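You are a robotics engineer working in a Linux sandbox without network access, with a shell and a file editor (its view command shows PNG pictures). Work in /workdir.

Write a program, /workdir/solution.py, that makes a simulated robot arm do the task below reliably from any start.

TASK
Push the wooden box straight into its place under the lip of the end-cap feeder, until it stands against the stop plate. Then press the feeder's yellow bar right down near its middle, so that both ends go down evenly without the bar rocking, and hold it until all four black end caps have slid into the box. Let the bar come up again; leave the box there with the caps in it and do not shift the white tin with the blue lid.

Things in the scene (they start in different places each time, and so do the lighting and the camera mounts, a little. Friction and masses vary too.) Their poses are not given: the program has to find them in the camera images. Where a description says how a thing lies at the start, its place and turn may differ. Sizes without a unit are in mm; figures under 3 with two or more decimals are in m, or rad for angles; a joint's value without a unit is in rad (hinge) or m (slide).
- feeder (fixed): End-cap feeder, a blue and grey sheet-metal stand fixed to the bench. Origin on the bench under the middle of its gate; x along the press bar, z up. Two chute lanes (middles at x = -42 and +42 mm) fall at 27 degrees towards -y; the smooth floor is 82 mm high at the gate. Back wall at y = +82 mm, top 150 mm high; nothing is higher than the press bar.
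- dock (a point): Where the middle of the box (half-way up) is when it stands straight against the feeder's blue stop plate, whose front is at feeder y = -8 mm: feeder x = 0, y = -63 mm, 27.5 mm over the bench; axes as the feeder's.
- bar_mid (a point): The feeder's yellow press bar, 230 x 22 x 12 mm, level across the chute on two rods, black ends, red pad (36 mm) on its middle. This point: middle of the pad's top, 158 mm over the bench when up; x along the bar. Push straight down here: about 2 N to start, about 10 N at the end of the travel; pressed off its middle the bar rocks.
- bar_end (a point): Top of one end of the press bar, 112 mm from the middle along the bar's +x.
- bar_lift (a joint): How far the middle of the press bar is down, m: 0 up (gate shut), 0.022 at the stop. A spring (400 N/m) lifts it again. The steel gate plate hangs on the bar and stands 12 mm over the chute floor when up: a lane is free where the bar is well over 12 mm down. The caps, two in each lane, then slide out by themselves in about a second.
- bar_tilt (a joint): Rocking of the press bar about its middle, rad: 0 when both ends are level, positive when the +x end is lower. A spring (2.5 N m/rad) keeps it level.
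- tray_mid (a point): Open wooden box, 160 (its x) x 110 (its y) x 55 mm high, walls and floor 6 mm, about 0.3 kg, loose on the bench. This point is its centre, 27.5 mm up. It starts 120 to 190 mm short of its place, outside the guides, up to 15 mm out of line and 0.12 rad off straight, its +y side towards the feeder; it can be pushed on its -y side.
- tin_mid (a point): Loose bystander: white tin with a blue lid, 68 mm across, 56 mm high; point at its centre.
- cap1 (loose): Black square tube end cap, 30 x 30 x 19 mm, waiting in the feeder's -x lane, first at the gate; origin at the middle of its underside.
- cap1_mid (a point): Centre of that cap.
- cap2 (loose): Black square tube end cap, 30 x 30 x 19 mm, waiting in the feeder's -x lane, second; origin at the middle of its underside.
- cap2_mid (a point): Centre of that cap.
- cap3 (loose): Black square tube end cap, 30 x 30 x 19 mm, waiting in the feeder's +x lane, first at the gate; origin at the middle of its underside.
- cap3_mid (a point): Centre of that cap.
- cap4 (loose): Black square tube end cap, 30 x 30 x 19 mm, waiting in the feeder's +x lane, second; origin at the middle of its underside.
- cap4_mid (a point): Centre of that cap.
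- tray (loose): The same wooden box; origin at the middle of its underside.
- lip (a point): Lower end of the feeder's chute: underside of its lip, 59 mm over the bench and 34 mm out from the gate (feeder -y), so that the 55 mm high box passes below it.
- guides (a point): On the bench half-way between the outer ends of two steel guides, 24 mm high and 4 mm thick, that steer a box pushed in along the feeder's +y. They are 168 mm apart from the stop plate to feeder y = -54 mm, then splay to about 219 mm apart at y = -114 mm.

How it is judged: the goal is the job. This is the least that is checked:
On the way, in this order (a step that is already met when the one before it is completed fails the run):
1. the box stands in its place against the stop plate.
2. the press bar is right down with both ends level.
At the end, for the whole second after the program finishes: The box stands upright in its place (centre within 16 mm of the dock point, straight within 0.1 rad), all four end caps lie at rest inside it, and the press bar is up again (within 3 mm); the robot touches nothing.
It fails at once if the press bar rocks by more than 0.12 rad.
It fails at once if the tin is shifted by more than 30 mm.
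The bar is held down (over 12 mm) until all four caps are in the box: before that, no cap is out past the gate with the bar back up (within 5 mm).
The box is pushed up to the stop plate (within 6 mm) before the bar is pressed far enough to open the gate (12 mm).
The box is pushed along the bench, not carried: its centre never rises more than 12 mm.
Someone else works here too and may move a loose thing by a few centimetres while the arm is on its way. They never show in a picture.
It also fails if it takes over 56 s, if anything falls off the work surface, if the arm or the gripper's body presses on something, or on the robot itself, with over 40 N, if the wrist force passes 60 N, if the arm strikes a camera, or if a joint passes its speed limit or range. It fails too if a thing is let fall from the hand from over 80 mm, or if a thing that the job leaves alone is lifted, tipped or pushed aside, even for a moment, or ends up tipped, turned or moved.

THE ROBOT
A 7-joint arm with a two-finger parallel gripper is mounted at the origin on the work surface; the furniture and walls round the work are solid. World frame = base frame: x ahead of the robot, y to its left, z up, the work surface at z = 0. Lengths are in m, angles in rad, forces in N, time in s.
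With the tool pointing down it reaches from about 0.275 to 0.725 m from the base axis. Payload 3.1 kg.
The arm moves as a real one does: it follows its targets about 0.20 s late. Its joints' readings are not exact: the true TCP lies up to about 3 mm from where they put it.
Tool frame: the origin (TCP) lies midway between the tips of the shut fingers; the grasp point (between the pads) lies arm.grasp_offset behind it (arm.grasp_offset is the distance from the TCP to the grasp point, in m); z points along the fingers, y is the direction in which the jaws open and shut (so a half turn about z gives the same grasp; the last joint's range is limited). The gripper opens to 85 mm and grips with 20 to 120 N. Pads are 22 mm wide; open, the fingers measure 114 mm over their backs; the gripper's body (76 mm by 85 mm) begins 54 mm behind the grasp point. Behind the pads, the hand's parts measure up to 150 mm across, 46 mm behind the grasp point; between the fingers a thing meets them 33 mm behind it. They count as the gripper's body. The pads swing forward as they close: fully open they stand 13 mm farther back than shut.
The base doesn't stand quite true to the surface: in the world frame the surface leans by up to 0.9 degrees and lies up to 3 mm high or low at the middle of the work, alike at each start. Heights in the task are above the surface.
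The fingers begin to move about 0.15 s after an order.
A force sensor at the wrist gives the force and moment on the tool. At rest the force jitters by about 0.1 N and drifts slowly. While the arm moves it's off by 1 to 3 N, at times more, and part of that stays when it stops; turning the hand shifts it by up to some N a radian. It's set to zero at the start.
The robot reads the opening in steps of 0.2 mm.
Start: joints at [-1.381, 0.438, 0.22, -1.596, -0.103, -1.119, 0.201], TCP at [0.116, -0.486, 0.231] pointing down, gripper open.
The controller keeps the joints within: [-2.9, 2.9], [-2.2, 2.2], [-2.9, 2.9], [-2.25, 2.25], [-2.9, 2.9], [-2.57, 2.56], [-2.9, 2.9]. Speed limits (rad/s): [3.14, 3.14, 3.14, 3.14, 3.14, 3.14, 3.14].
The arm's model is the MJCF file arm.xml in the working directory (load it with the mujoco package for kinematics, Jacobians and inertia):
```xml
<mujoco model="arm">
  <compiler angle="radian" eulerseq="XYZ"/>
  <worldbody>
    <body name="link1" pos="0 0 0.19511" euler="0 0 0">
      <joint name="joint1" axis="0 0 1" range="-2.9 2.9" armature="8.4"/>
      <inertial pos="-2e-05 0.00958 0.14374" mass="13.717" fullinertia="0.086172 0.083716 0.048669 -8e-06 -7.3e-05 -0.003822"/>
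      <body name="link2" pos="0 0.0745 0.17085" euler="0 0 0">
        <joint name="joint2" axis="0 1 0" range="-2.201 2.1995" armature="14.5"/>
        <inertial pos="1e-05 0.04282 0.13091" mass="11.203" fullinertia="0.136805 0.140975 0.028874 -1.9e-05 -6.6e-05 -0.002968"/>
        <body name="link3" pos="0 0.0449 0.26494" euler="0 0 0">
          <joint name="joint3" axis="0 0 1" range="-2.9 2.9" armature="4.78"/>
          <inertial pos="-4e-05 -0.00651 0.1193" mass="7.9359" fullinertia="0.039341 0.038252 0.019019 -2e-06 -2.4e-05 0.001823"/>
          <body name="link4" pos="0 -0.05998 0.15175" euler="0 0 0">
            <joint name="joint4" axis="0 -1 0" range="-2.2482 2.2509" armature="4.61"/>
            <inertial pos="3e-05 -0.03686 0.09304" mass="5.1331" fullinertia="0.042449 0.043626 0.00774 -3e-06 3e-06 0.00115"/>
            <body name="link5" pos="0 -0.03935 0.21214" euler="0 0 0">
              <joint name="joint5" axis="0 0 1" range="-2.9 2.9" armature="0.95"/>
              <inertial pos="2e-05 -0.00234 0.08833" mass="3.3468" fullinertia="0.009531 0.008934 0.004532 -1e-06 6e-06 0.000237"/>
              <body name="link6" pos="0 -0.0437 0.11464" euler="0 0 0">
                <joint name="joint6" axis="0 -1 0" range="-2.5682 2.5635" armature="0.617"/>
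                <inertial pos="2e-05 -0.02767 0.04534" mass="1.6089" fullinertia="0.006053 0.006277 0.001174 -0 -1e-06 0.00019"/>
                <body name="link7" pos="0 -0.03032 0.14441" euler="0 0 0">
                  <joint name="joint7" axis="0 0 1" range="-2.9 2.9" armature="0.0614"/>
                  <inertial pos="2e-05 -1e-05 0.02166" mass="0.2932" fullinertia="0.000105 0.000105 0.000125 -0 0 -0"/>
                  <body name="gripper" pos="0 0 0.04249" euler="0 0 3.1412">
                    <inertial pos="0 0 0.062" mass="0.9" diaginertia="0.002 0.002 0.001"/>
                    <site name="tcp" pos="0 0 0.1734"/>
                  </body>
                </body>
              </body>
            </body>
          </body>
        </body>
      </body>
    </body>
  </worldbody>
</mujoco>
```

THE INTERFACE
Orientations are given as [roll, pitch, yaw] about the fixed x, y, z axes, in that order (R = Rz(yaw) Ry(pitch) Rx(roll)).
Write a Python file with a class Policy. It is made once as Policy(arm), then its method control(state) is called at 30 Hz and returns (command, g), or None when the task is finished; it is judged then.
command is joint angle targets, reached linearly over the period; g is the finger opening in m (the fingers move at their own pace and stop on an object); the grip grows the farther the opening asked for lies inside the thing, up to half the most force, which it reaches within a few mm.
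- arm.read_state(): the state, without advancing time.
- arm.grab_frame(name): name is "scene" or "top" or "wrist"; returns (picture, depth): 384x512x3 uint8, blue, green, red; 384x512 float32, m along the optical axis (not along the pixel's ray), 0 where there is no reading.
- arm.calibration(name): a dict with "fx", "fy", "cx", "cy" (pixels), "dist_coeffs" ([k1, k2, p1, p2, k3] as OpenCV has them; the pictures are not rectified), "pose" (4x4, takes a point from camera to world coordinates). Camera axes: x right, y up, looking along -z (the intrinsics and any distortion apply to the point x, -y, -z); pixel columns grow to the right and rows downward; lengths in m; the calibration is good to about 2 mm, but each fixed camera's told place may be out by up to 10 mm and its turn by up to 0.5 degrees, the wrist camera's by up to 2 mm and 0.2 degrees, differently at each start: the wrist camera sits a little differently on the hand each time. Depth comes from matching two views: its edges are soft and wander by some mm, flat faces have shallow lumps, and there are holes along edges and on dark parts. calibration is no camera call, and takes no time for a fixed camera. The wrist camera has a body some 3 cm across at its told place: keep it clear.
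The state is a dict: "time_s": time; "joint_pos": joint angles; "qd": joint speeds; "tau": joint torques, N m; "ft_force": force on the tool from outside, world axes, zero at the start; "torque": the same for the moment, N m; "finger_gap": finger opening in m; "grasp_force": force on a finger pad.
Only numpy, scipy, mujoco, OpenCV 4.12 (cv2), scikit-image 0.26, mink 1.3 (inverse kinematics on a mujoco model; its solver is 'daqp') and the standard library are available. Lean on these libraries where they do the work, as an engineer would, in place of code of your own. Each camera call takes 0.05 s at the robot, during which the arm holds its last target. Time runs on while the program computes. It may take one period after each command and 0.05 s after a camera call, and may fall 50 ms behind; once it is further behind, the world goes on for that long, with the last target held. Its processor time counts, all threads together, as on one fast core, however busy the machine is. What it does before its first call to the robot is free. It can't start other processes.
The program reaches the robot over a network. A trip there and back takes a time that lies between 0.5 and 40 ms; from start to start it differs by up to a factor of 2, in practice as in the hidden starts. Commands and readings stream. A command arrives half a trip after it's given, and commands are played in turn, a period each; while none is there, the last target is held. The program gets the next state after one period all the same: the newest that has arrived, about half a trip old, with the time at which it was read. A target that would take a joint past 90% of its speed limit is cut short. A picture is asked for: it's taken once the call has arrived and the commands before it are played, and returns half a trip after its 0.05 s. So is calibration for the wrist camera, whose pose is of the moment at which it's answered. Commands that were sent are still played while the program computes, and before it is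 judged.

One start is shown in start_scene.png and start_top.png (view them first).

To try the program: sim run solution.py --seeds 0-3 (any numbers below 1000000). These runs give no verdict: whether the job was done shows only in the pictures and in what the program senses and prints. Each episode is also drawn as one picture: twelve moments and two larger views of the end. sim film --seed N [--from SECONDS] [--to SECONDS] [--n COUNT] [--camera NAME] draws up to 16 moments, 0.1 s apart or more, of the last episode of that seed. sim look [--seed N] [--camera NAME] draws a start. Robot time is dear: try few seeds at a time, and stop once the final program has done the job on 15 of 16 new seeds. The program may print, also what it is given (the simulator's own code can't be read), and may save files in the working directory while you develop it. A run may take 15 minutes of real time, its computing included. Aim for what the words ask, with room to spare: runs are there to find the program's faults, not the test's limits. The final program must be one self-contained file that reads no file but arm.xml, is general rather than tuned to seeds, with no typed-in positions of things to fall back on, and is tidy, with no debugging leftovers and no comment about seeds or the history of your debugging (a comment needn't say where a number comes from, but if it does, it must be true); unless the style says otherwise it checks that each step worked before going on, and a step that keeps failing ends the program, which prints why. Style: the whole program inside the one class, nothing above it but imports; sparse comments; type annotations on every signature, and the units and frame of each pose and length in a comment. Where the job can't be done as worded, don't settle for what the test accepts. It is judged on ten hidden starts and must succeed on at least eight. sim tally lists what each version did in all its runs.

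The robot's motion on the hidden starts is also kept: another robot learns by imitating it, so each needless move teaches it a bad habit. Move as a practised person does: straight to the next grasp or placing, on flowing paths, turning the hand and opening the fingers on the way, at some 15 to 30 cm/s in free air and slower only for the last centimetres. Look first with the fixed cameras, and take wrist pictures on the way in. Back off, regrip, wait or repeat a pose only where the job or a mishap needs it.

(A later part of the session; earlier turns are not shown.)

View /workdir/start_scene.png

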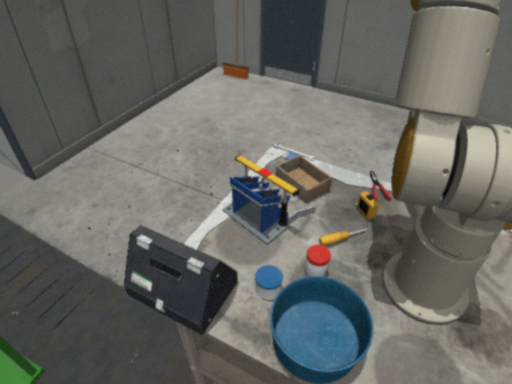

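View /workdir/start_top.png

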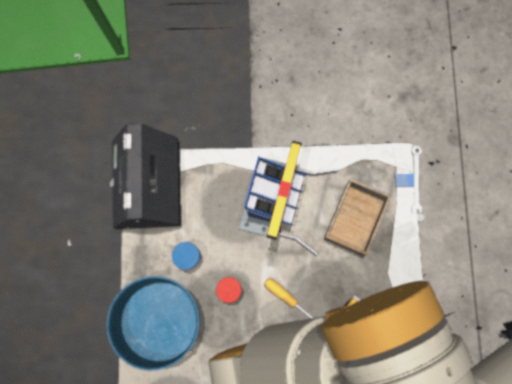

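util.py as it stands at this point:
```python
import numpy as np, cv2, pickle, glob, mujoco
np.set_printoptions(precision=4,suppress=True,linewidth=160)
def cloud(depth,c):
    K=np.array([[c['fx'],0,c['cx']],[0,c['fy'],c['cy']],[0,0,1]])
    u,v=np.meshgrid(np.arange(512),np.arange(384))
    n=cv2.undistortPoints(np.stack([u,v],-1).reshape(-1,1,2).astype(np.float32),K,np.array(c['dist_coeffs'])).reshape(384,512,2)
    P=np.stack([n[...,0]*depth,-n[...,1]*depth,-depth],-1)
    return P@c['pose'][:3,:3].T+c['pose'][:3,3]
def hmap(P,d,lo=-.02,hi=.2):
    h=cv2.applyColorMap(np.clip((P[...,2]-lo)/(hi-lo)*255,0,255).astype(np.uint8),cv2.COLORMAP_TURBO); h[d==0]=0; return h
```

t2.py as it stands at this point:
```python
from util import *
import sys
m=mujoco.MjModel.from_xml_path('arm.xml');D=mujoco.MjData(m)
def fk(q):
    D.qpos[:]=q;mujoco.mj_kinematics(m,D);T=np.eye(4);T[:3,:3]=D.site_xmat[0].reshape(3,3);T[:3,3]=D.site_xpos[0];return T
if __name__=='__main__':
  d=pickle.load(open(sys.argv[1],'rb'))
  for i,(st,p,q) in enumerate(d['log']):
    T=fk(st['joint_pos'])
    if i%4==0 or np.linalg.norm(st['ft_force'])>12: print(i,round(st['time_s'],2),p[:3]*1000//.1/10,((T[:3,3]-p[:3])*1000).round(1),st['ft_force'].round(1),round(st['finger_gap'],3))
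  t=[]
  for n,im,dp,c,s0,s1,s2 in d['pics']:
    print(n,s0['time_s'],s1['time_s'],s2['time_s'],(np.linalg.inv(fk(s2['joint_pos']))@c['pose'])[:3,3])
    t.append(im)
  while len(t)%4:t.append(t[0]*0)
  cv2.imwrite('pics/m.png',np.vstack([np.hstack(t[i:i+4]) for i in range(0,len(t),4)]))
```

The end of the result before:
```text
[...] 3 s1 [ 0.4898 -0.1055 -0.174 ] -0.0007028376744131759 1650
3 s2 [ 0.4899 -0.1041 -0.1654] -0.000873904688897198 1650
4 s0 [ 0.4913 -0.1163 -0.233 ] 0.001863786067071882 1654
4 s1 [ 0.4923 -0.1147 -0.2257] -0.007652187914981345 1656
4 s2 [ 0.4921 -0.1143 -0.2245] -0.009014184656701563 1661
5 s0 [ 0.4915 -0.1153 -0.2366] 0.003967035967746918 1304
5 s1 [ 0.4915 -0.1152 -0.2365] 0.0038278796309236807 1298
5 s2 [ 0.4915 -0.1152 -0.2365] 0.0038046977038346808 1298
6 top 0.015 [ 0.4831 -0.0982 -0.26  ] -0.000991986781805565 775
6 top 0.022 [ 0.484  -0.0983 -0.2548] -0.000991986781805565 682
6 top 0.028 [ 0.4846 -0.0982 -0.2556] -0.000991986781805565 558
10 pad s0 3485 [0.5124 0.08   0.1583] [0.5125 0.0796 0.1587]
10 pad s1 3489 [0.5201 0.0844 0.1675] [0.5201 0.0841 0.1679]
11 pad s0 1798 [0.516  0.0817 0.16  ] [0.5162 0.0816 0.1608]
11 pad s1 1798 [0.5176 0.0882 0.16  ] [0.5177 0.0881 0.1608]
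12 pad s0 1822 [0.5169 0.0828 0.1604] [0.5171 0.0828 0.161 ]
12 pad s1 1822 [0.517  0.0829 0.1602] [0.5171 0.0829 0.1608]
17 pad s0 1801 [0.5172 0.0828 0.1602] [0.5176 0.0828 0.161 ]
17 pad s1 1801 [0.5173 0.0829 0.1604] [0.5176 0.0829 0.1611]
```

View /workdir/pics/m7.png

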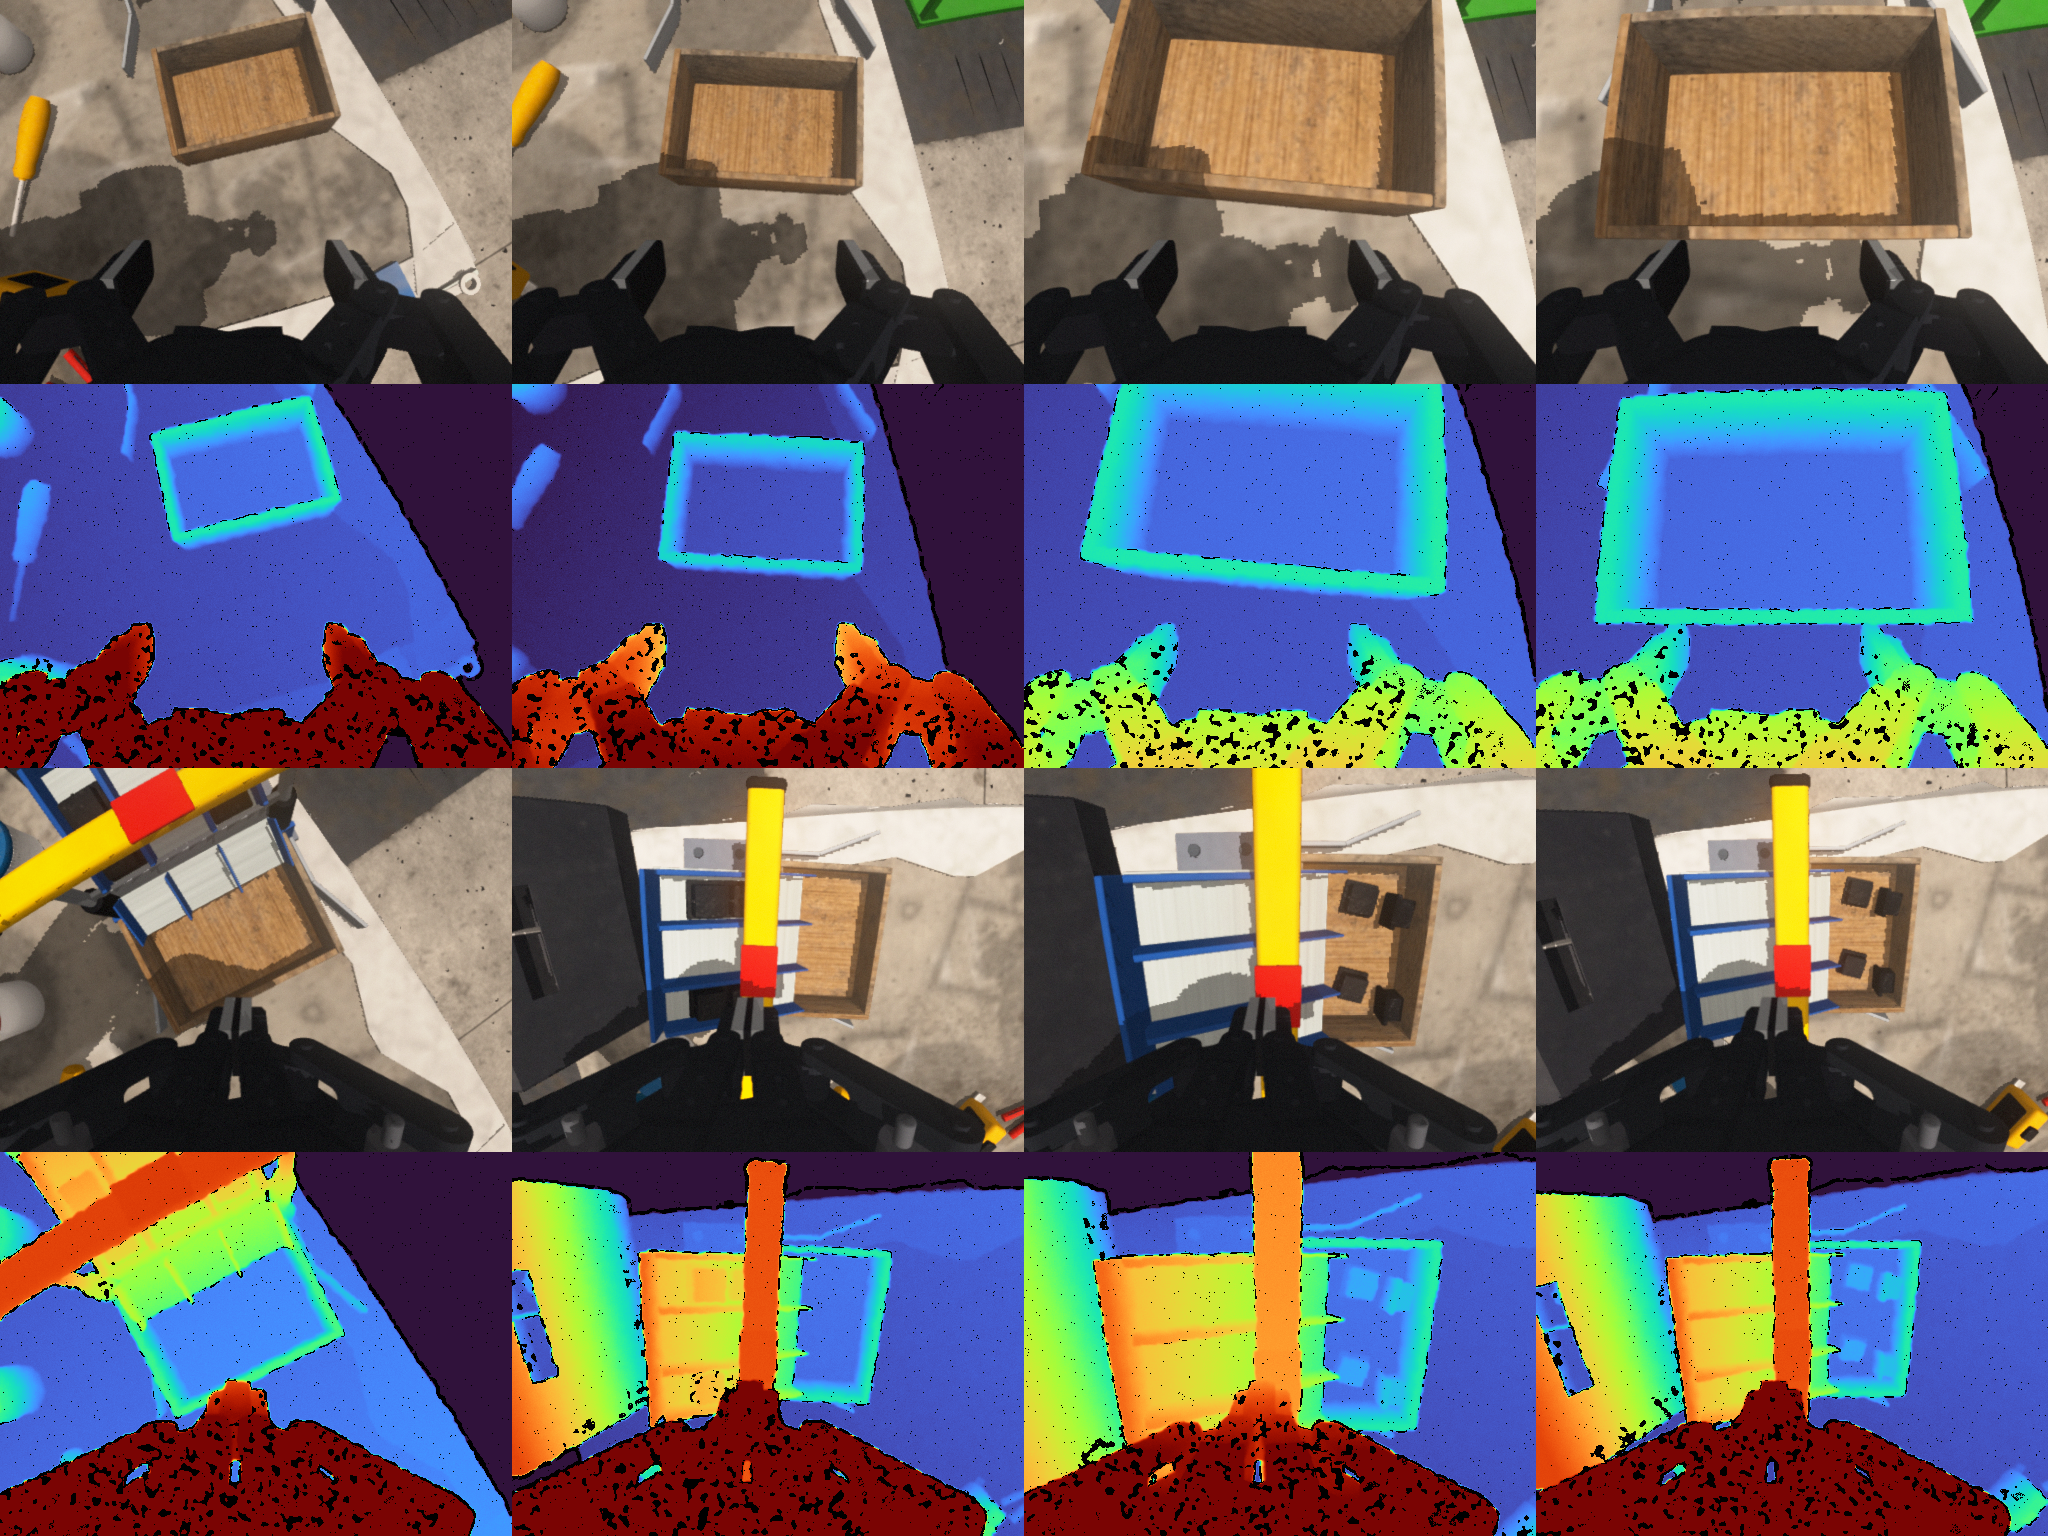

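```bash
cd /workdir; cat > solution.py <<'E'
from collections.abc import Generator, Iterator
from typing import Any

import cv2
import mink
import mujoco
import numpy as np
from scipy.optimize import least_squares
from scipy.spatial.transform import Rotation


class Policy:
    """Docks the box under the feeder, then holds the bar down until the caps are in.

    Units: m, rad, s, N. A planar pose is (x, y, yaw), world frame. A hand pose is
    (x, y, z, heading, tilt) of the TCP, world frame: heading is the direction of tool x
    (the camera's side), and tilt swings the fingertips from straight down towards it.
    """

    Command = tuple[np.ndarray, float]  # joint targets (rad), finger opening (m)

    PERIOD = 1 / 30  # s
    ARM_LAG = 0.2  # s
    CAMERA_CALL = 0.05  # s
    ACCELERATION = 0.8  # m/s^2
    METRIC = np.array([1, 1, 1, 0.1, 0.1])  # m of path per m or rad of hand pose
    OPEN = 0.085  # m
    ATTEMPTS = 3

    # m, feeder frame
    PAD_HEIGHT = 0.158
    PAD_LENGTH = 0.036
    BAR_TRAVEL = 0.022
    DOCK_Y = -0.063
    ALIGNED_Y = -0.12  # box centre, shortly before the guides narrow fully
    GUIDES = np.array([[(s * 0.086, -0.008), (s * 0.086, -0.054)] for s in (-1, 1)]
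                      + [[(s * 0.086, -0.054), (s * 0.1115, -0.114)] for s in (-1, 1)])

    # m, box frame
    RIM = np.array([[(s * 0.077, -0.052), (s * 0.077, 0.052)] for s in (-1, 1)]
                   + [[(-0.077, s * 0.052), (0.077, s * 0.052)] for s in (-1, 1)])
    PUSH_Y = -0.061  # TCP when the open fingertips touch the back wall

    PUSH_HEIGHT = 0.02  # m, TCP over the bench
    PUSH_TILT = 0.5  # rad; only the tips touch, and the camera sees the guides ahead
    CELL = 0.002  # m, raster for outlines and areas

    def __init__(self, arm: Any) -> None:
        self.arm = arm
        model = mujoco.MjModel.from_xml_path("arm.xml")
        self.commanded = mink.Configuration(model)
        self.measured = mink.Configuration(model)
        self.hand_task = mink.FrameTask("tcp", "site", 1.0, 0.3, lm_damping=1e-3)
        self.posture_task = mink.PostureTask(model, cost=3e-3)
        self.rays: dict[str, np.ndarray] = {}  # per pixel, camera frame, at 1 m depth
        self.lens = {name: arm.calibration(name) for name in ("top", "scene", "wrist")}

        self.state = arm.read_state()
        self.commanded.update(self.state["joint_pos"])
        self.posture_task.set_target(self.state["joint_pos"])
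        tool = self.tool_frame(self.state["joint_pos"])
        self.mount = np.linalg.inv(tool) @ self.lens["wrist"]["pose"]  # camera in tool frame, m
        self.hand = np.r_[tool[:3, 3], np.arctan2(tool[1, 0], tool[0, 0]), 0]  # commanded hand pose
        self.velocity = np.zeros(5)  # m/s along the path
        self.opening = self.OPEN

        self.feeder = np.zeros(3)  # planar pose
        self.box = np.zeros(3)  # planar pose
        self.bench_z = 0.0  # m, world
        self.pad_z = 0.0  # m, world, with the bar up
        self.guides_seen = False
        self.job = self.run()

    def control(self, state: dict[str, Any]) -> Command | None:
        self.state = state
        try:
            return next(self.job, None)
        except RuntimeError as reason:
            print(f"Stopped: {reason}")
            return None

    # The job

    def run(self) -> Iterator[Command]:
        self.survey()
        for _ in range(self.ATTEMPTS):
            yield from self.reach_box()
            yield from self.push_box()
            if (yield from self.reach_bar()):
                break
        else:
            raise RuntimeError("the box would not go in against the stop plate")

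        bottomed = yield from self.press_bar()
        filled = bottomed and (yield from self.await_caps())
        yield from self.travel(self.over_pad(0.04), 0.15)
        yield from self.hold(self.ARM_LAG)
        if not bottomed:
            raise RuntimeError("the bar did not reach its stop")
        if not filled:
            raise RuntimeError("the caps did not all slide into the box")
        self.check_result()
        print("Done: box in its place, caps in it, bar up.")

    def reach_box(self) -> Iterator[Command]:
        """Swoops in behind the box, looking again on the way in case it was moved."""
        self.opening = self.OPEN
        for gap, height, speed, blend in ((0.07, 0.15, 0.3, 0.04), (0.05, 0.06, 0.2, 0.025)):  # m, m, m/s, m
            for _ in range(self.ATTEMPTS):
                expected = self.box
                yield from self.travel(self.behind(self.box, gap, height), speed, blend)
                if self.track_box() is not None and np.linalg.norm((self.box - expected)[:2]) < 0.06:
                    break
                yield from self.hold(self.ARM_LAG)
            else:
                raise RuntimeError("the wrist camera cannot find the box")
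        yield from self.travel(self.behind(self.box, 0.025, self.PUSH_HEIGHT), 0.18, 0.015)
        yield from self.travel(self.behind(self.box, 0.0, self.PUSH_HEIGHT), 0.1, 0.006)

    def push_box(self) -> Iterator[Command]:
        """Steers the box onto the feeder's centre line and pushes until it stands fast."""
        rest = self.state["ft_force"]
        slip = 0.0  # m, box centre to the right of the hand's line of push
        doubt = 0.01 if self.guides_seen else 0.025  # m, in the stop plate's place
        looks = [8, 22]  # ticks
        for tick in range(round(12 / self.PERIOD)):
            if tick in looks:
                seen_from = self.track_box()
                if seen_from is not None:
                    slip = float(seen_from[:3, 1] @ (np.r_[self.box[:2], seen_from[2, 3]] - seen_from[:3, 3]))
            box_y = self.to_local(self.feeder, self.hand[:2])[1] - self.PUSH_Y
            side, ahead = self.to_local(np.r_[0, 0, self.feeder[2]], (self.state["ft_force"] - rest)[:2])
            resisted = ahead < -6  # N
            near_stop = box_y > self.DOCK_Y - doubt
            if (resisted and near_stop) or ahead < -25 or box_y > self.DOCK_Y + doubt + 0.005:
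                break

            goal_y = self.ALIGNED_Y if box_y < self.ALIGNED_Y - 0.01 else box_y + 0.02
            speed = 0.08 if self.guides_seen else 0.04
            speed = min(speed, 0.018 + 5 * max(self.DOCK_Y - doubt - box_y, 0))
            if resisted:
                # Wedged on a guide: give way sideways, which is where the dock really lies.
                shift = self.to_world(self.feeder, (np.sign(side) * 0.012 * self.PERIOD, 0)) - self.feeder[:2]
                self.feeder[:2] += shift
                self.hand[:2] += shift
                yield from self.hold(self.PERIOD)
            else:
                goal = np.r_[self.to_world(self.feeder, (-slip, goal_y)), self.feeder[2]]
                yield self.step(self.behind(goal, 0.0, self.PUSH_HEIGHT), speed)
        self.velocity[:] = 0
        self.box = np.r_[self.to_world(self.feeder, (0, box_y)), self.feeder[2]]

    def reach_bar(self) -> Generator[Command, None, bool]:
        """Arcs over to the pad, turning so that the camera sees both lanes. True if the box is docked."""
        yield from self.travel(self.behind(self.box, 0.025, self.PUSH_HEIGHT + 0.01), 0.15, 0.012)
        self.opening = 0.0
        crest = np.r_[self.to_world(self.feeder, (0, -0.075)), self.bench_z + 0.205, self.feeder[2] + 0.5, 0.1]
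        yield from self.travel(crest, 0.28, 0.045)
        for height, speed, blend in ((0.04, 0.25, 0.022), (0.012, 0.15, 0.004)):  # m, m/s, m
            yield from self.travel(self.over_pad(height), speed, blend)
            for _ in range(self.ATTEMPTS):
                picture, points, _ = self.look("wrist")
                bar = self.find_bar(picture, points)
                box = self.find_box(points, self.box, 0.04, 0.06)
                if bar is not None and box is not None:
                    break
                yield from self.hold(self.ARM_LAG)
            else:
                raise RuntimeError("the wrist camera cannot find the bar and the box")
            (self.feeder, self.pad_z), self.box = bar, box
            if not self.docked():
                yield from self.travel(crest, 0.25, 0.04)
                return False
        return True

    def press_bar(self) -> Generator[Command, None, bool]:
        """Presses straight down, creeping the last millimetres. True once the stop is felt."""
        rest = self.state["ft_force"][2]
        creep = 0.004  # m/s
        goal = self.over_pad(0.004)
        yield from self.travel(goal, 0.08, 0.002)
        goal = self.over_pad(-self.BAR_TRAVEL - 0.02)
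        while (to_stop := self.hand[2] - (self.pad_z - self.BAR_TRAVEL)) > -0.01:
            if self.state["ft_force"][2] - rest > 15:  # N, more than the spring can give
                self.hand[2] += creep * self.ARM_LAG
                return to_stop < 0.005
            yield self.step(goal, min(0.05, creep + 6 * max(to_stop - 0.002, 0)))
        return False

    def await_caps(self) -> Generator[Command, None, bool]:
        """Keeps the bar down until the chute is empty and the caps lie in the box."""
        for _ in range(12):
            yield from self.hold(0.4)
            picture, points, _ = self.look("wrist")
            if self.caps_delivered(picture, points):
                return True
        return False

    def check_result(self) -> None:
        picture, points, _ = self.look("wrist")
        bar = self.find_bar(picture, points)
        if bar is None or bar[1] < self.pad_z - 0.003:
            raise RuntimeError("the bar did not come up again")
        box = self.find_box(points, self.box, 0.04, 0.03)
        if box is not None:
            self.box = box
        if box is None or not self.docked():
            raise RuntimeError("the box is no longer in its place")

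    def docked(self) -> bool:
        x, y = self.to_local(self.feeder, self.box[:2])
        return abs(x) < 0.01 and y > self.DOCK_Y - 0.005 and abs(self.box[2] - self.feeder[2]) < 0.07

    # Perception. Point clouds are per pixel, m, world frame, NaN where there is no reading.

    def look(self, camera: str) -> tuple[np.ndarray, np.ndarray, np.ndarray]:
        """Returns the picture, its point cloud without the hand, and the tool frame when it was taken."""
        lens = self.lens[camera]
        before = self.arm.read_state()
        picture, depth = self.arm.grab_frame(camera)
        after = self.arm.read_state()
        share = max(1 - self.CAMERA_CALL / max(after["time_s"] - before["time_s"], 1e-3), 0)
        tool = self.tool_frame(before["joint_pos"] + share * (after["joint_pos"] - before["joint_pos"]))

        points = self.pixel_rays(camera, depth.shape) * np.where(depth > 0, depth, np.nan)[..., None]
        if camera != "wrist":
            return picture, cv2.transform(points, lens["pose"][:3]), tool
        points = cv2.transform(points, self.mount[:3])
        points[(points[..., 0] < 0.015) & (abs(points[..., 1]) < 0.08) & (points[..., 2] < -0.001)] = np.nan
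        return picture, cv2.transform(points, tool[:3]), tool

    def pixel_rays(self, camera: str, shape: tuple[int, int]) -> np.ndarray:
        if camera not in self.rays:
            lens = self.lens[camera]
            matrix = np.array([[lens["fx"], 0, lens["cx"]], [0, lens["fy"], lens["cy"]], [0, 0, 1]])
            pixels = np.dstack(np.indices(shape, np.float32)[::-1]).reshape(-1, 1, 2)
            flat = cv2.undistortPoints(pixels, matrix, np.asarray(lens["dist_coeffs"])).reshape(*shape, 2)
            self.rays[camera] = np.dstack([flat[..., 0], -flat[..., 1], -np.ones(shape, np.float32)])
        return self.rays[camera]

    def survey(self) -> None:
        """First poses of the feeder and the box, from a fixed camera."""
        for camera in ("top", "scene", "top"):
            picture, points, _ = self.look(camera)
            bar = self.find_bar(picture, points)
            if bar is None:
                continue
            self.feeder, self.pad_z = bar
            self.bench_z = self.pad_z - self.PAD_HEIGHT
            self.level_bench(points, self.feeder)
            in_front = np.r_[self.to_world(self.feeder, (0, self.DOCK_Y - 0.155)), self.feeder[2]]
            box = self.find_box(points, in_front, 0.02, 0.09)
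            if box is not None:
                self.box = box
                self.pixel_rays("wrist", picture.shape[:2])
                return
        raise RuntimeError("the fixed cameras cannot find the feeder and the box")

    def track_box(self) -> np.ndarray | None:
        """Updates box and feeder from a wrist picture; returns its tool frame, or None if no box shows."""
        _, points, tool = self.look("wrist")
        self.level_bench(points, self.box)
        box = self.find_box(points, self.box, 0.04, 0.07)
        if box is None:
            return None
        self.box = box

        height = points[..., 2] - self.bench_z
        by_tall_edge = cv2.dilate((height > 0.034).astype(np.uint8), np.ones((9, 9))) > 0
        low = points[(height > 0.012) & (height < 0.03) & ~by_tall_edge][:, :2]
        low = low[(abs(self.to_local(box, low)) > (0.085, 0.06)).any(axis=1)]
        feeder, seen = self.fit_outline(low, self.GUIDES, self.feeder, 0.026, 0.0)
        if seen[2:].min() > 0.3:
            self.feeder, self.guides_seen = feeder, True
        return tool

    def level_bench(self, points: np.ndarray, around: np.ndarray) -> None:
        """Takes the bench's height from a ring round a planar pose."""
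        points = points[::3, ::3].reshape(-1, 3)
        radius = np.linalg.norm(points[:, :2] - around[:2], axis=1)
        heights = points[(radius > 0.1) & (radius < 0.2) & (abs(points[:, 2] - self.bench_z) < 0.02), 2]
        if len(heights) > 100:
            self.bench_z = float(np.median(heights))

    def find_bar(self, picture: np.ndarray, points: np.ndarray) -> tuple[np.ndarray, float] | None:
        """The feeder's planar pose and the world z of the pad's top."""
        hue, saturation, value = cv2.split(cv2.cvtColor(picture, cv2.COLOR_BGR2HSV))
        high = abs(points[..., 2] - self.bench_z - self.PAD_HEIGHT) < 0.03
        vivid = high & (saturation > 110) & (value > 45)
        red = points[vivid & ((hue < 8) | (hue > 170))]
        if len(red) < 20:
            return None
        centre = np.median(red, axis=0)
        red = red[np.linalg.norm(red - centre, axis=1) < 0.03]
        yellow = points[vivid & (hue > 15) & (hue < 36)]
        yellow = yellow[np.linalg.norm(yellow - centre, axis=1) < 0.125]
        if len(red) < 20 or len(yellow) < 60:
            return None

        bar = np.vstack([red, yellow])[:, :2].astype(np.float32)
        along = cv2.fitLine(bar, cv2.DIST_L2, 0, 0.001, 0.001).ravel()[:2]
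        pose = np.r_[centre[:2], np.arctan2(along[1], along[0])]
        # The chute's high end is on the feeder's +y side.
        chute = self.to_local(pose, points[abs(points[..., 2] - centre[2] + 0.035) < 0.025][:, :2])
        chute = chute[(abs(chute[:, 0]) < 0.06) & (abs(abs(chute[:, 1]) - 0.06) < 0.025)]
        if len(chute) == 0:
            return None
        if np.median(chute[:, 1]) < 0:
            pose[2] -= np.copysign(np.pi, pose[2])

        # The fingers may hide the pad's -x end, so its middle is taken from the +x end.
        low, high = np.percentile(self.to_local(pose, red[:, :2]), (1, 99), axis=0)
        pose[:2] = self.to_world(pose, (high[0] - self.PAD_LENGTH / 2, (low[1] + high[1]) / 2))
        return pose, float(centre[2])

    def find_box(self, points: np.ndarray, guess: np.ndarray, lowest: float, reach: float) -> np.ndarray | None:
        """The box's planar pose within `reach` (m) of a guess, from rim points over `lowest` (m over the bench)."""
        height = points[..., 2] - self.bench_z
        pose, seen = self.fit_outline(points[(height > lowest) & (height < 0.061)][:, :2], self.RIM, guess, reach, 0.32)
        return pose if seen.mean() > 0.45 else None

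    def fit_outline(self, xy: np.ndarray, lines: np.ndarray, guess: np.ndarray, reach: float,
                    turn: float) -> tuple[np.ndarray, np.ndarray]:
        """Fits line segments (m, own frame) to world points, within `reach` (m) and `turn` (rad) of a guess.

        Returns the planar pose and the share of each segment that has points on it.
        """
        half = int(np.linalg.norm(lines, axis=2).max() / self.CELL) + 2
        span = half + int(reach / self.CELL)
        cells = np.rint(self.to_local(guess, xy) / self.CELL).astype(int) + span
        cells = cells[((cells >= 0) & (cells <= 2 * span)).all(axis=1)]
        if len(cells) < 30:
            return guess, np.zeros(len(lines))
        empty = np.ones((2 * span + 1, 2 * span + 1), np.uint8)
        empty[cells[:, 1], cells[:, 0]] = 0
        distance = np.minimum(cv2.distanceTransform(empty, cv2.DIST_L2, 3), 4)

        matches = []
        for yaw in np.linspace(-turn, turn, 1 + round(turn / 0.04)):
            template = np.zeros((2 * half + 1, 2 * half + 1), np.float32)
            ends = np.rint(self.to_world(np.r_[0, 0, yaw], lines) / self.CELL).astype(np.int32) + half
            cv2.polylines(template, ends, False, 1)
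            cost, _, corner, _ = cv2.minMaxLoc(cv2.matchTemplate(distance, template / template.sum(), cv2.TM_CCORR))
            matches.append((cost, *((np.array(corner) + half - span) * self.CELL), yaw))
        coarse = np.array(min(matches)[1:])

        found = (np.argwhere(empty == 0)[:, ::-1] - span) * self.CELL
        found = found[self.outline_distance(coarse, found, lines) < 0.01]
        if len(found) < 10:
            return guess, np.zeros(len(lines))
        fine = least_squares(self.outline_distance, coarse if turn else coarse[:2], args=(found, lines),
                             loss="cauchy", f_scale=0.003, ftol=1e-4, max_nfev=12).x
        fine = fine if turn else np.r_[fine, 0]

        samples = self.to_world(fine, np.linspace(lines[:, 0], lines[:, 1], 30))
        cells = np.clip(np.rint(samples / self.CELL).astype(int) + span, 0, 2 * span)
        seen = (distance[cells[..., 1], cells[..., 0]] < 1.5).mean(axis=0)
        return np.r_[self.to_world(guess, fine[:2]), guess[2] + fine[2]], seen

    def outline_distance(self, pose: np.ndarray, xy: np.ndarray, lines: np.ndarray) -> np.ndarray:
        """Distance (m) from each point to the nearest segment placed at (x, y) or (x, y, yaw)."""
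        offset = self.to_local(np.r_[pose, 0][:3], xy)[:, None] - lines[:, 0]
        run = lines[:, 1] - lines[:, 0]
        share = np.clip((offset * run).sum(axis=2) / (run * run).sum(axis=1), 0, 1)
        return np.linalg.norm(offset - share[..., None] * run, axis=2).min(axis=1)

    def caps_delivered(self, picture: np.ndarray, points: np.ndarray) -> bool:
        """True if nothing black is left in the lanes and the box holds about four caps' worth."""
        value = picture.max(axis=2)
        black = points[(value < 0.3 * np.percentile(value[::4, ::4], 90)) & np.isfinite(points[..., 2])]
        height = black[:, 2] - self.bench_z
        x, y = self.to_local(self.feeder, black[:, :2]).T
        over_chute = height - (0.082 + y * np.tan(np.radians(27)))
        in_lanes = (abs(abs(x) - 0.042) < 0.012) & (y > -0.034) & (y < 0.07) & (abs(over_chute - 0.018) < 0.008)
        inside = (abs(self.to_local(self.box, black[:, :2])) < (0.07, 0.045)).all(axis=1)
        in_box = inside & (height > 0.014) & (height < 0.058)
        return self.area(black[in_lanes]) < 1e-4 and self.area(black[in_box]) > 1.5e-3  # m^2

    def area(self, points: np.ndarray) -> float:
        """Area (m^2) that world points cover, seen from above."""
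        return len(np.unique(np.rint(points[:, :2] / self.CELL) @ (1, 10000))) * self.CELL ** 2

    # Geometry

    @staticmethod
    def to_world(pose: np.ndarray, xy: np.ndarray | tuple[float, float]) -> np.ndarray:
        """Points (m) from a planar pose's frame to its parent frame."""
        cos, sin = np.cos(pose[2]), np.sin(pose[2])
        return np.asarray(xy) @ np.array([[cos, sin], [-sin, cos]]) + pose[:2]

    @staticmethod
    def to_local(pose: np.ndarray, xy: np.ndarray) -> np.ndarray:
        """Points (m) from the parent frame to a planar pose's frame."""
        cos, sin = np.cos(pose[2]), np.sin(pose[2])
        return (xy - pose[:2]) @ np.array([[cos, -sin], [sin, cos]])

    def tool_frame(self, joints: np.ndarray) -> np.ndarray:
        """4x4 pose of the tool, m, world frame."""
        self.measured.update(joints)
        return self.measured.get_transform_frame_to_world("tcp", "site").as_matrix()

    def behind(self, box: np.ndarray, gap: float, height: float) -> np.ndarray:
        """Hand pose `gap` (m) short of pushing a box at this planar pose, `height` (m) over the bench."""
        xy = self.to_world(box, (0, self.PUSH_Y - gap))
        return np.r_[xy, self.bench_z + height, box[2] + np.pi / 2, self.PUSH_TILT]

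    def over_pad(self, height: float) -> np.ndarray:
        """Hand pose `height` (m) over the raised pad, the fingertips' long side along the bar."""
        return np.r_[self.feeder[:2], self.pad_z + height, self.feeder[2], 0]

    # Motion

    def travel(self, goal: np.ndarray, speed: float, blend: float = 0.001) -> Iterator[Command]:
        """Heads for a hand pose at `speed` (m/s); hands over, still moving, `blend` (m) short of it."""
        while np.linalg.norm((goal - self.hand) * self.METRIC) > blend:
            yield self.step(goal, speed)

    def hold(self, seconds: float) -> Iterator[Command]:
        self.velocity[:] = 0
        for _ in range(round(seconds / self.PERIOD)):
            yield self.command()

    def step(self, goal: np.ndarray, speed: float) -> Command:
        """One period's advance towards a hand pose, at up to `speed` (m/s)."""
        error = (goal - self.hand) * self.METRIC
        distance = max(np.linalg.norm(error), 1e-9)
        speed = min(speed, np.sqrt(self.ACCELERATION * distance), 12 * distance)
        change = error / distance * speed - self.velocity
        self.velocity += change * min(1, self.ACCELERATION * self.PERIOD / max(np.linalg.norm(change), 1e-9))
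        self.hand += self.velocity / self.METRIC * self.PERIOD
        return self.command()

    def command(self) -> Command:
        rotation = Rotation.from_euler("xyz", [np.pi, -self.hand[4], self.hand[3]]).as_matrix()
        self.hand_task.set_target(mink.SE3.from_rotation_and_translation(mink.SO3.from_matrix(rotation), self.hand[:3]))
        for _ in range(2):
            rates = mink.solve_ik(self.commanded, [self.hand_task, self.posture_task], self.PERIOD, "daqp", damping=1e-5)
            self.commanded.integrate_inplace(rates, self.PERIOD)
        return self.commanded.q.copy(), self.opening
E
cat > off.py <<'E'
from util import *
import time, solution
cv2.setNumThreads(1)
class Arm:
    grasp_offset=.0187
    def __init__(s,pics): s.pics=pics; s.i=0; s.k=0
    def calibration(s,n):
        return next((p[3] for p in s.pics if p[0]==n),None)
    def read_state(s): return s.pics[s.i][4+s.k]
    def grab_frame(s,n): s.k=1; return s.pics[s.i][1:3]
    def sel(s,i): s.i=i; s.k=0
if __name__=='__main__':
 for f in ('data/q1096.pkl','data/q1097.pkl'):
  pics=pickle.load(open(f,'rb'))['pics'];a=Arm(pics);P=solution.Policy(a)
  fo=P.fit_outline
  def w(*x):
    t=time.time();r=fo(*x);print('     fit',r[0],r[1].round(2),round(time.time()-t,3));return r
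  P.fit_outline=w
  ar=P.area
  def w2(p): r=ar(p);print('     area',round(r*1e6));return r
  P.area=w2
  a.sel(1);t=time.time();P.survey();print('survey',P.feeder,P.box,P.bench_z,P.pad_z,time.time()-t)
  for i in (2,3,4,5,7,8,9):
    if i==7: P.box=np.r_[P.to_world(P.feeder,(0,-.14)),P.feeder[2]]
    a.sel(i);t=time.time();r=P.track_box();print(i,r is not None,P.feeder,P.to_local(P.feeder,P.box[:2]),round(P.bench_z,4),round(time.time()-t,3))
  P.box=np.r_[P.to_world(P.feeder,(0,-.07)),P.feeder[2]]
  for i in (10,11,12,13,17):
    a.sel(i);t=time.time();pic,pts,_=P.look('wrist');bar=P.find_bar(pic,pts);box=P.find_box(pts,P.box,.04,.06);t=time.time()-t
    P.feeder=bar[0];P.box=box
    print(i,bar,P.to_local(bar[0],box[:2]),round(t,3),P.caps_delivered(pic,pts))
E
python off.py; python t2.py data/q1097.pkl | awk '$1>345 && $1<445' | head -40
```

```text
     fit [ 0.3946 -0.2428 -0.5257] [1.  1.  0.9 1. ] 0.023
survey [ 0.4688 -0.0638 -0.4263] [ 0.3946 -0.2428 -0.5257] -0.002339897910133004 0.1562589704990387 0.07382917404174805
     fit [ 0.3812 -0.2419 -0.4594] [0.93 0.57 1.   0.83] 0.026
     fit [ 0.4688 -0.0638 -0.4263] [0. 0. 0. 0.] 0.0
2 True [ 0.4688 -0.0638 -0.4263] [-0.0061 -0.1983] 0.0017 0.037
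     fit [ 0.3851 -0.2453 -0.4672] [1.   0.8  1.   0.73] 0.021
     fit [ 0.4526 -0.0733 -0.4263] [0.43 0.   0.97 0.  ] 0.005
3 True [ 0.4688 -0.0638 -0.4263] [-0.0011 -0.1999] 0.0032 0.035
     fit [ 0.388  -0.2482 -0.4799] [1. 1. 1. 1.] 0.025
     fit [ 0.4591 -0.0743 -0.4263] [0.   0.   0.57 0.43] 0.005
4 True [ 0.4591 -0.0743 -0.4263] [ 0.0072 -0.1877] 0.0034 0.039
     fit [ 0.3884 -0.2467 -0.4837] [0.5  0.63 1.   0.  ] 0.019
     fit [ 0.4591 -0.0743 -0.4263] [0. 0. 0. 0.] 0.0
5 True [ 0.4591 -0.0743 -0.4263] [ 0.0069 -0.1862] 0.0031 0.027
     fit [ 0.4079 -0.2057 -0.429 ] [1. 1. 1. 1.] 0.031
     fit [ 0.463  -0.07   -0.4263] [0.13 0.17 0.83 0.37] 0.006
7 True [ 0.463  -0.07   -0.4263] [ 0.0059 -0.1464] 0.0025 0.047
     fit [ 0.4226 -0.1698 -0.4289] [1. 1. 1. 1.] 0.027
     fit [ 0.465  -0.0684 -0.4263] [0.43 0.33 0.43 0.3 ] 0.008
8 True [ 0.463  -0.07   -0.4263] [ 0.0044 -0.1076] 0.0031 0.045
     fit [ 0.4272 -0.1612 -0.4099] [1. 1. 1. 1.] 0.025
     fit [ 0.466  -0.068  -0.4263] [0.27 0.   0.5  0.27] 0.007
9 True [ 0.463  -0.07   -0.4263] [ 0.0051 -0.0978] 0.0029 0.04
     fit [ 0.4277 -0.1597 -0.4166] [0.93 1.   0.63 1.  ] 0.019
     area 884
10 (array([ 0.4633, -0.0646, -0.4484], dtype=float32), 0.1628647893667221) [ 0.0091 -0.1011] 0.028 False
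     fit [ 0.4291 -0.1602 -0.4094] [0.83 1.   1.   0.87] 0.018
     area 1872
11 (array([ 0.463 , -0.0653, -0.4363], dtype=float32), 0.1629958152770996) [ 0.0093 -0.1003] 0.03 False
     fit [ 0.4291 -0.1592 -0.4081] [1. 1. 1. 1.] 0.023
     area 1796
12 (array([ 0.4636, -0.0655, -0.418 ], dtype=float32), 0.16324271261692047) [ 0.0066 -0.0996] 0.033 False
     fit [ 0.4296 -0.1593 -0.4093] [0.9 1.  1.  1. ] 0.03
     area 0
     area 2984
13 (array([ 0.4635, -0.065 , -0.42  ], dtype=float32), 0.13480305671691895) [ 0.0075 -0.0999] 0.042 True
     fit [ 0.4295 -0.1592 -0.4078] [1. 1. 1. 1.] 0.028
     area 0
     area 2852
17 (array([ 0.4634, -0.0659, -0.4299], dtype=float32), 0.16324090957641602) [ 0.0082 -0.0989] 0.043 True
     fit [ 0.485  -0.0966 -0.2348] [1.  1.  1.  0.9] 0.032
survey [ 0.5077  0.0942 -0.133 ] [ 0.485  -0.0966 -0.2348] -0.0015983436023816466 0.15456026792526245 0.09076285362243652
     fit [ 0.4883 -0.1111 -0.2293] [1.   0.03 1.   0.4 ] 0.028
     fit [ 0.5101  0.0774 -0.133 ] [1. 0. 1. 0.] 0.008
2 True [ 0.5077  0.0942 -0.133 ] [ 0.008  -0.2061] -0.001 0.046
     fit [ 0.4912 -0.113  -0.2285] [1. 1. 1. 1.] 0.028
     fit [ 0.5131  0.0748 -0.133 ] [0.63 0.   1.   0.37] 0.007
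3 True [ 0.5131  0.0748 -0.133 ] [ 0.0032 -0.189 ] -0.0003 0.045
     fit [ 0.4919 -0.114  -0.2303] [1. 1. 1. 1.] 0.029
     fit [ 0.5153  0.0753 -0.133 ] [0.3  0.23 1.   1.  ] 0.008
4 True [ 0.5153  0.0753 -0.133 ] [ 0.0019 -0.1907] -0.0006 0.048
     fit [ 0.4925 -0.1144 -0.236 ] [1. 1. 1. 1.] 0.033
     fit [ 0.4885  0.0252 -0.133 ] [0.07 0.   0.2  0.  ] 0.006
5 True [ 0.5153  0.0753 -0.133 ] [ 0.0025 -0.191 ] -0.0007 0.049
     fit [ 0.4935 -0.061  -0.1307] [1. 1. 1. 1.] 0.032
     fit [ 0.5168  0.0774 -0.133 ] [0.37 0.17 0.23 0.67] 0.011
7 True [ 0.5153  0.0753 -0.133 ] [-0.0035 -0.138 ] -0.0021 0.053
     fit [ 0.5004 -0.0088 -0.1389] [1. 1. 1. 1.] 0.034
     fit [ 0.5188  0.0778 -0.133 ] [0.   0.   0.07 0.67] 0.01
8 True [ 0.5153  0.0753 -0.133 ] [-0.0036 -0.0853] 0.0003 0.055
     fit [ 0.5029  0.0123 -0.1388] [0.93 1.   1.   0.4 ] 0.036
     fit [ 0.5358  0.0473 -0.133 ] [0.   0.23 0.2  0.6 ] 0.009
9 True [ 0.5153  0.0753 -0.133 ] [-0.0039 -0.0641] -0.0036 0.057
     fit [ 0.5036  0.0141 -0.1331] [1.   1.   0.97 0.07] 0.023
     area 432
10 (array([ 0.5133,  0.0832, -0.1306], dtype=float32), 0.15992377698421478) [-0.0006 -0.0698] 0.039 False
     fit [ 0.5067  0.0147 -0.1287] [0.6 1.  1.  0.1] 0.027
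     area 900
11 (array([ 0.5152,  0.083 , -0.14  ], dtype=float32), 0.16086134314537048) [ 0.0011 -0.0688] 0.042 False
     fit [ 0.5062  0.0159 -0.115 ] [0.8  0.97 1.   0.03] 0.022
     area 844
12 (array([ 0.5155,  0.0826, -0.1243], dtype=float32), 0.1610203981399536) [-0.001  -0.0672] 0.031 False
     fit [ 0.5075  0.0128 -0.1493] [0.77 1.   1.   0.1 ] 0.038
     area 4
     area 2632
13 (array([ 0.5161,  0.0829, -0.1166], dtype=float32), 0.13911399245262146) [-0.0003 -0.0705] 0.054 True
     fit [ 0.5067  0.0145 -0.1403] [0.8 1.  1.  0.1] 0.033
     area 8
     area 1308
17 (array([ 0.5158,  0.0826, -0.1048], dtype=float32), 0.16102825105190277) [-0.0019 -0.0688] 0.046 False
348 12.43 [508.8  86.9 184. ] [ 0.1 -0.3  3.6] [0.  0.5 0.4] 0.0
352 12.56 [508.8  87.1 182. ] [ 0.  -0.3  3.6] [0.4 0.8 0.4] 0.0
356 12.69 [508.8  87.3 180. ] [ 0.  -0.3  3.5] [-0.2  1.   0.6] 0.0
360 12.82 [508.8  87.4 178. ] [-0.  -0.3  3.5] [0.  0.8 0.2] 0.0
364 12.96 [508.9  87.6 176. ] [-0.  -0.3  3.5] [0.4 1.  0.4] 0.0
368 13.09 [508.9  87.8 174. ] [-0.  -0.3  3.5] [0.2 1.3 0. ] 0.0
372 13.22 [508.9  87.9 172.1] [-0.  -0.3  3.5] [0.4 0.7 0.2] 0.0
376 13.36 [508.9  88.1 170.1] [-0.  -0.3  3.5] [0.4 0.8 0.2] 0.0
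380 13.49 [509.   88.3 168.1] [-0.  -0.3  3.5] [-0.1  0.7  0.1] 0.0
384 13.62 [509.   88.5 166.1] [-0.  -0.3  3.5] [0.4 0.7 0.1] 0.0
388 13.76 [509.   88.6 164.1] [-0.  -0.3  3.5] [0.3 0.8 0.1] 0.0
392 13.89 [509.   88.8 162.1] [-0.  -0.3  3.5] [ 0.2  0.4 -0.3] 0.0
396 14.03 [509.   89.  160.1] [-0.  -0.3  3.5] [ 0.2  0.5 -0.2] 0.0
400 14.16 [509.1  89.1 158.1] [-0.  -0.3  3.5] [0.3 1.  0.5] 0.0
404 14.29 [509.1  89.3 156.2] [-0.  -0.3  3.5] [0.1 1.1 0.3] 0.0
408 14.43 [509.1  89.5 154.2] [ 0.  -0.4  3.6] [-0.4  0.3  2.1] 0.0
412 14.56 [509.1  89.6 152.2] [ 0.  -0.6  3.6] [-0.7  0.3  2.8] 0.0
416 14.69 [509.2  89.8 150.2] [-0.  -0.7  3.6] [-0.5 -1.   3.7] 0.0
420 14.82 [509.2  90.  148.2] [-0.  -0.9  3.6] [-0.5 -2.   4.8] 0.0
424 14.96 [509.2  90.1 146.2] [-0.  -1.   3.6] [-0.9 -3.   5.3] 0.0
428 15.09 [509.2  90.3 144.2] [-0.  -1.1  3.7] [-0.6 -3.8  5.9] 0.0
432 15.22 [509.2  90.5 142.2] [ 0.1 -1.1  3.7] [-1.1 -2.5  6.8] 0.0
436 15.36 [509.3  90.7 140.3] [ 0.3 -0.6  3.8] [-0.7 -2.3  7.8] 0.0
440 15.49 [509.3  90.8 138.3] [ 0.4 -0.5  3.9] [-1.  -1.9  8.6] 0.0
444 15.62 [509.3  91.  136.3] [ 0.4 -0.6  4. ] [-1.4 -2.1  9. ] 0.0
```

```bash
cd /workdir; cat > t4.py <<'E'
from off import *
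out=[]
for f,yaw in (('data/q1096.pkl',-.436),('data/q1097.pkl',-.132)):
  pics=pickle.load(open(f,'rb'))['pics'];a=Arm(pics);P=solution.Policy(a);a.sel(1);P.survey()
  row=[]
  for i in (12,17):
    a.sel(i);pic,pts,_=P.look('wrist');bar=P.find_bar(pic,pts);F=bar[0].astype(float);F[2]=yaw
    ok=np.isfinite(pts[...,2]);L=P.to_local(F,pts[ok][:,:2]);h=pts[ok][:,2]-bar[1]+.158;c=pic[ok]
    im=np.full((600,800,3),255,np.uint8)
    k=(abs(L[:,0]-.042)<.008)|((abs(L[:,0])<.01))|((L[:,0]>.09)&(h<.03)&(h>.012))
    u=((L[k,1]+.15)*3000).astype(int);v=((.18-h[k])*3000).astype(int);g=(u>=0)&(u<800)&(v>=0)&(v<600);im[v[g],u[g]]=c[k][g]*.7
    for y in (0,-.034,.082,-.114,-.118): cv2.line(im,(int((y+.15)*3000),0),(int((y+.15)*3000),600),(0,200,0),1)
    row.append(im)
    V=c.max(1);inb=(abs(L[:,0])<.065)&(L[:,1]<-.045)&(L[:,1]>-.108)
    ln=(abs(abs(L[:,0])-.042)<.01)&(L[:,1]>.02)&(L[:,1]<.06)&(h<.14)
    print(np.percentile(pic.max(2),90),'caps',np.percentile(V[inb&(h>.018)&(h<.05)],[5,50,95]) if i==17 else '','floor',np.percentile(V[inb&(h<.01)],[5,50,95]),'lane',np.percentile(V[ln],[5,50,95]))
  out.append(np.hstack(row))
cv2.imwrite('pics/m.png',np.vstack(out))
E
python t4.py
```

View /workdir/pics/m.png

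```text
233.0 caps  floor [ 84.  94. 102.] lane [ 22.    38.   158.25]
231.0 caps [14. 69. 87.] floor [ 80.  91. 100.] lane [132. 233. 236.]
239.0 caps  floor [194. 209. 220.] lane [23. 62. 92.]
240.0 caps [50. 74. 89.] floor [124. 207. 218.] lane [131. 231. 234.]
```

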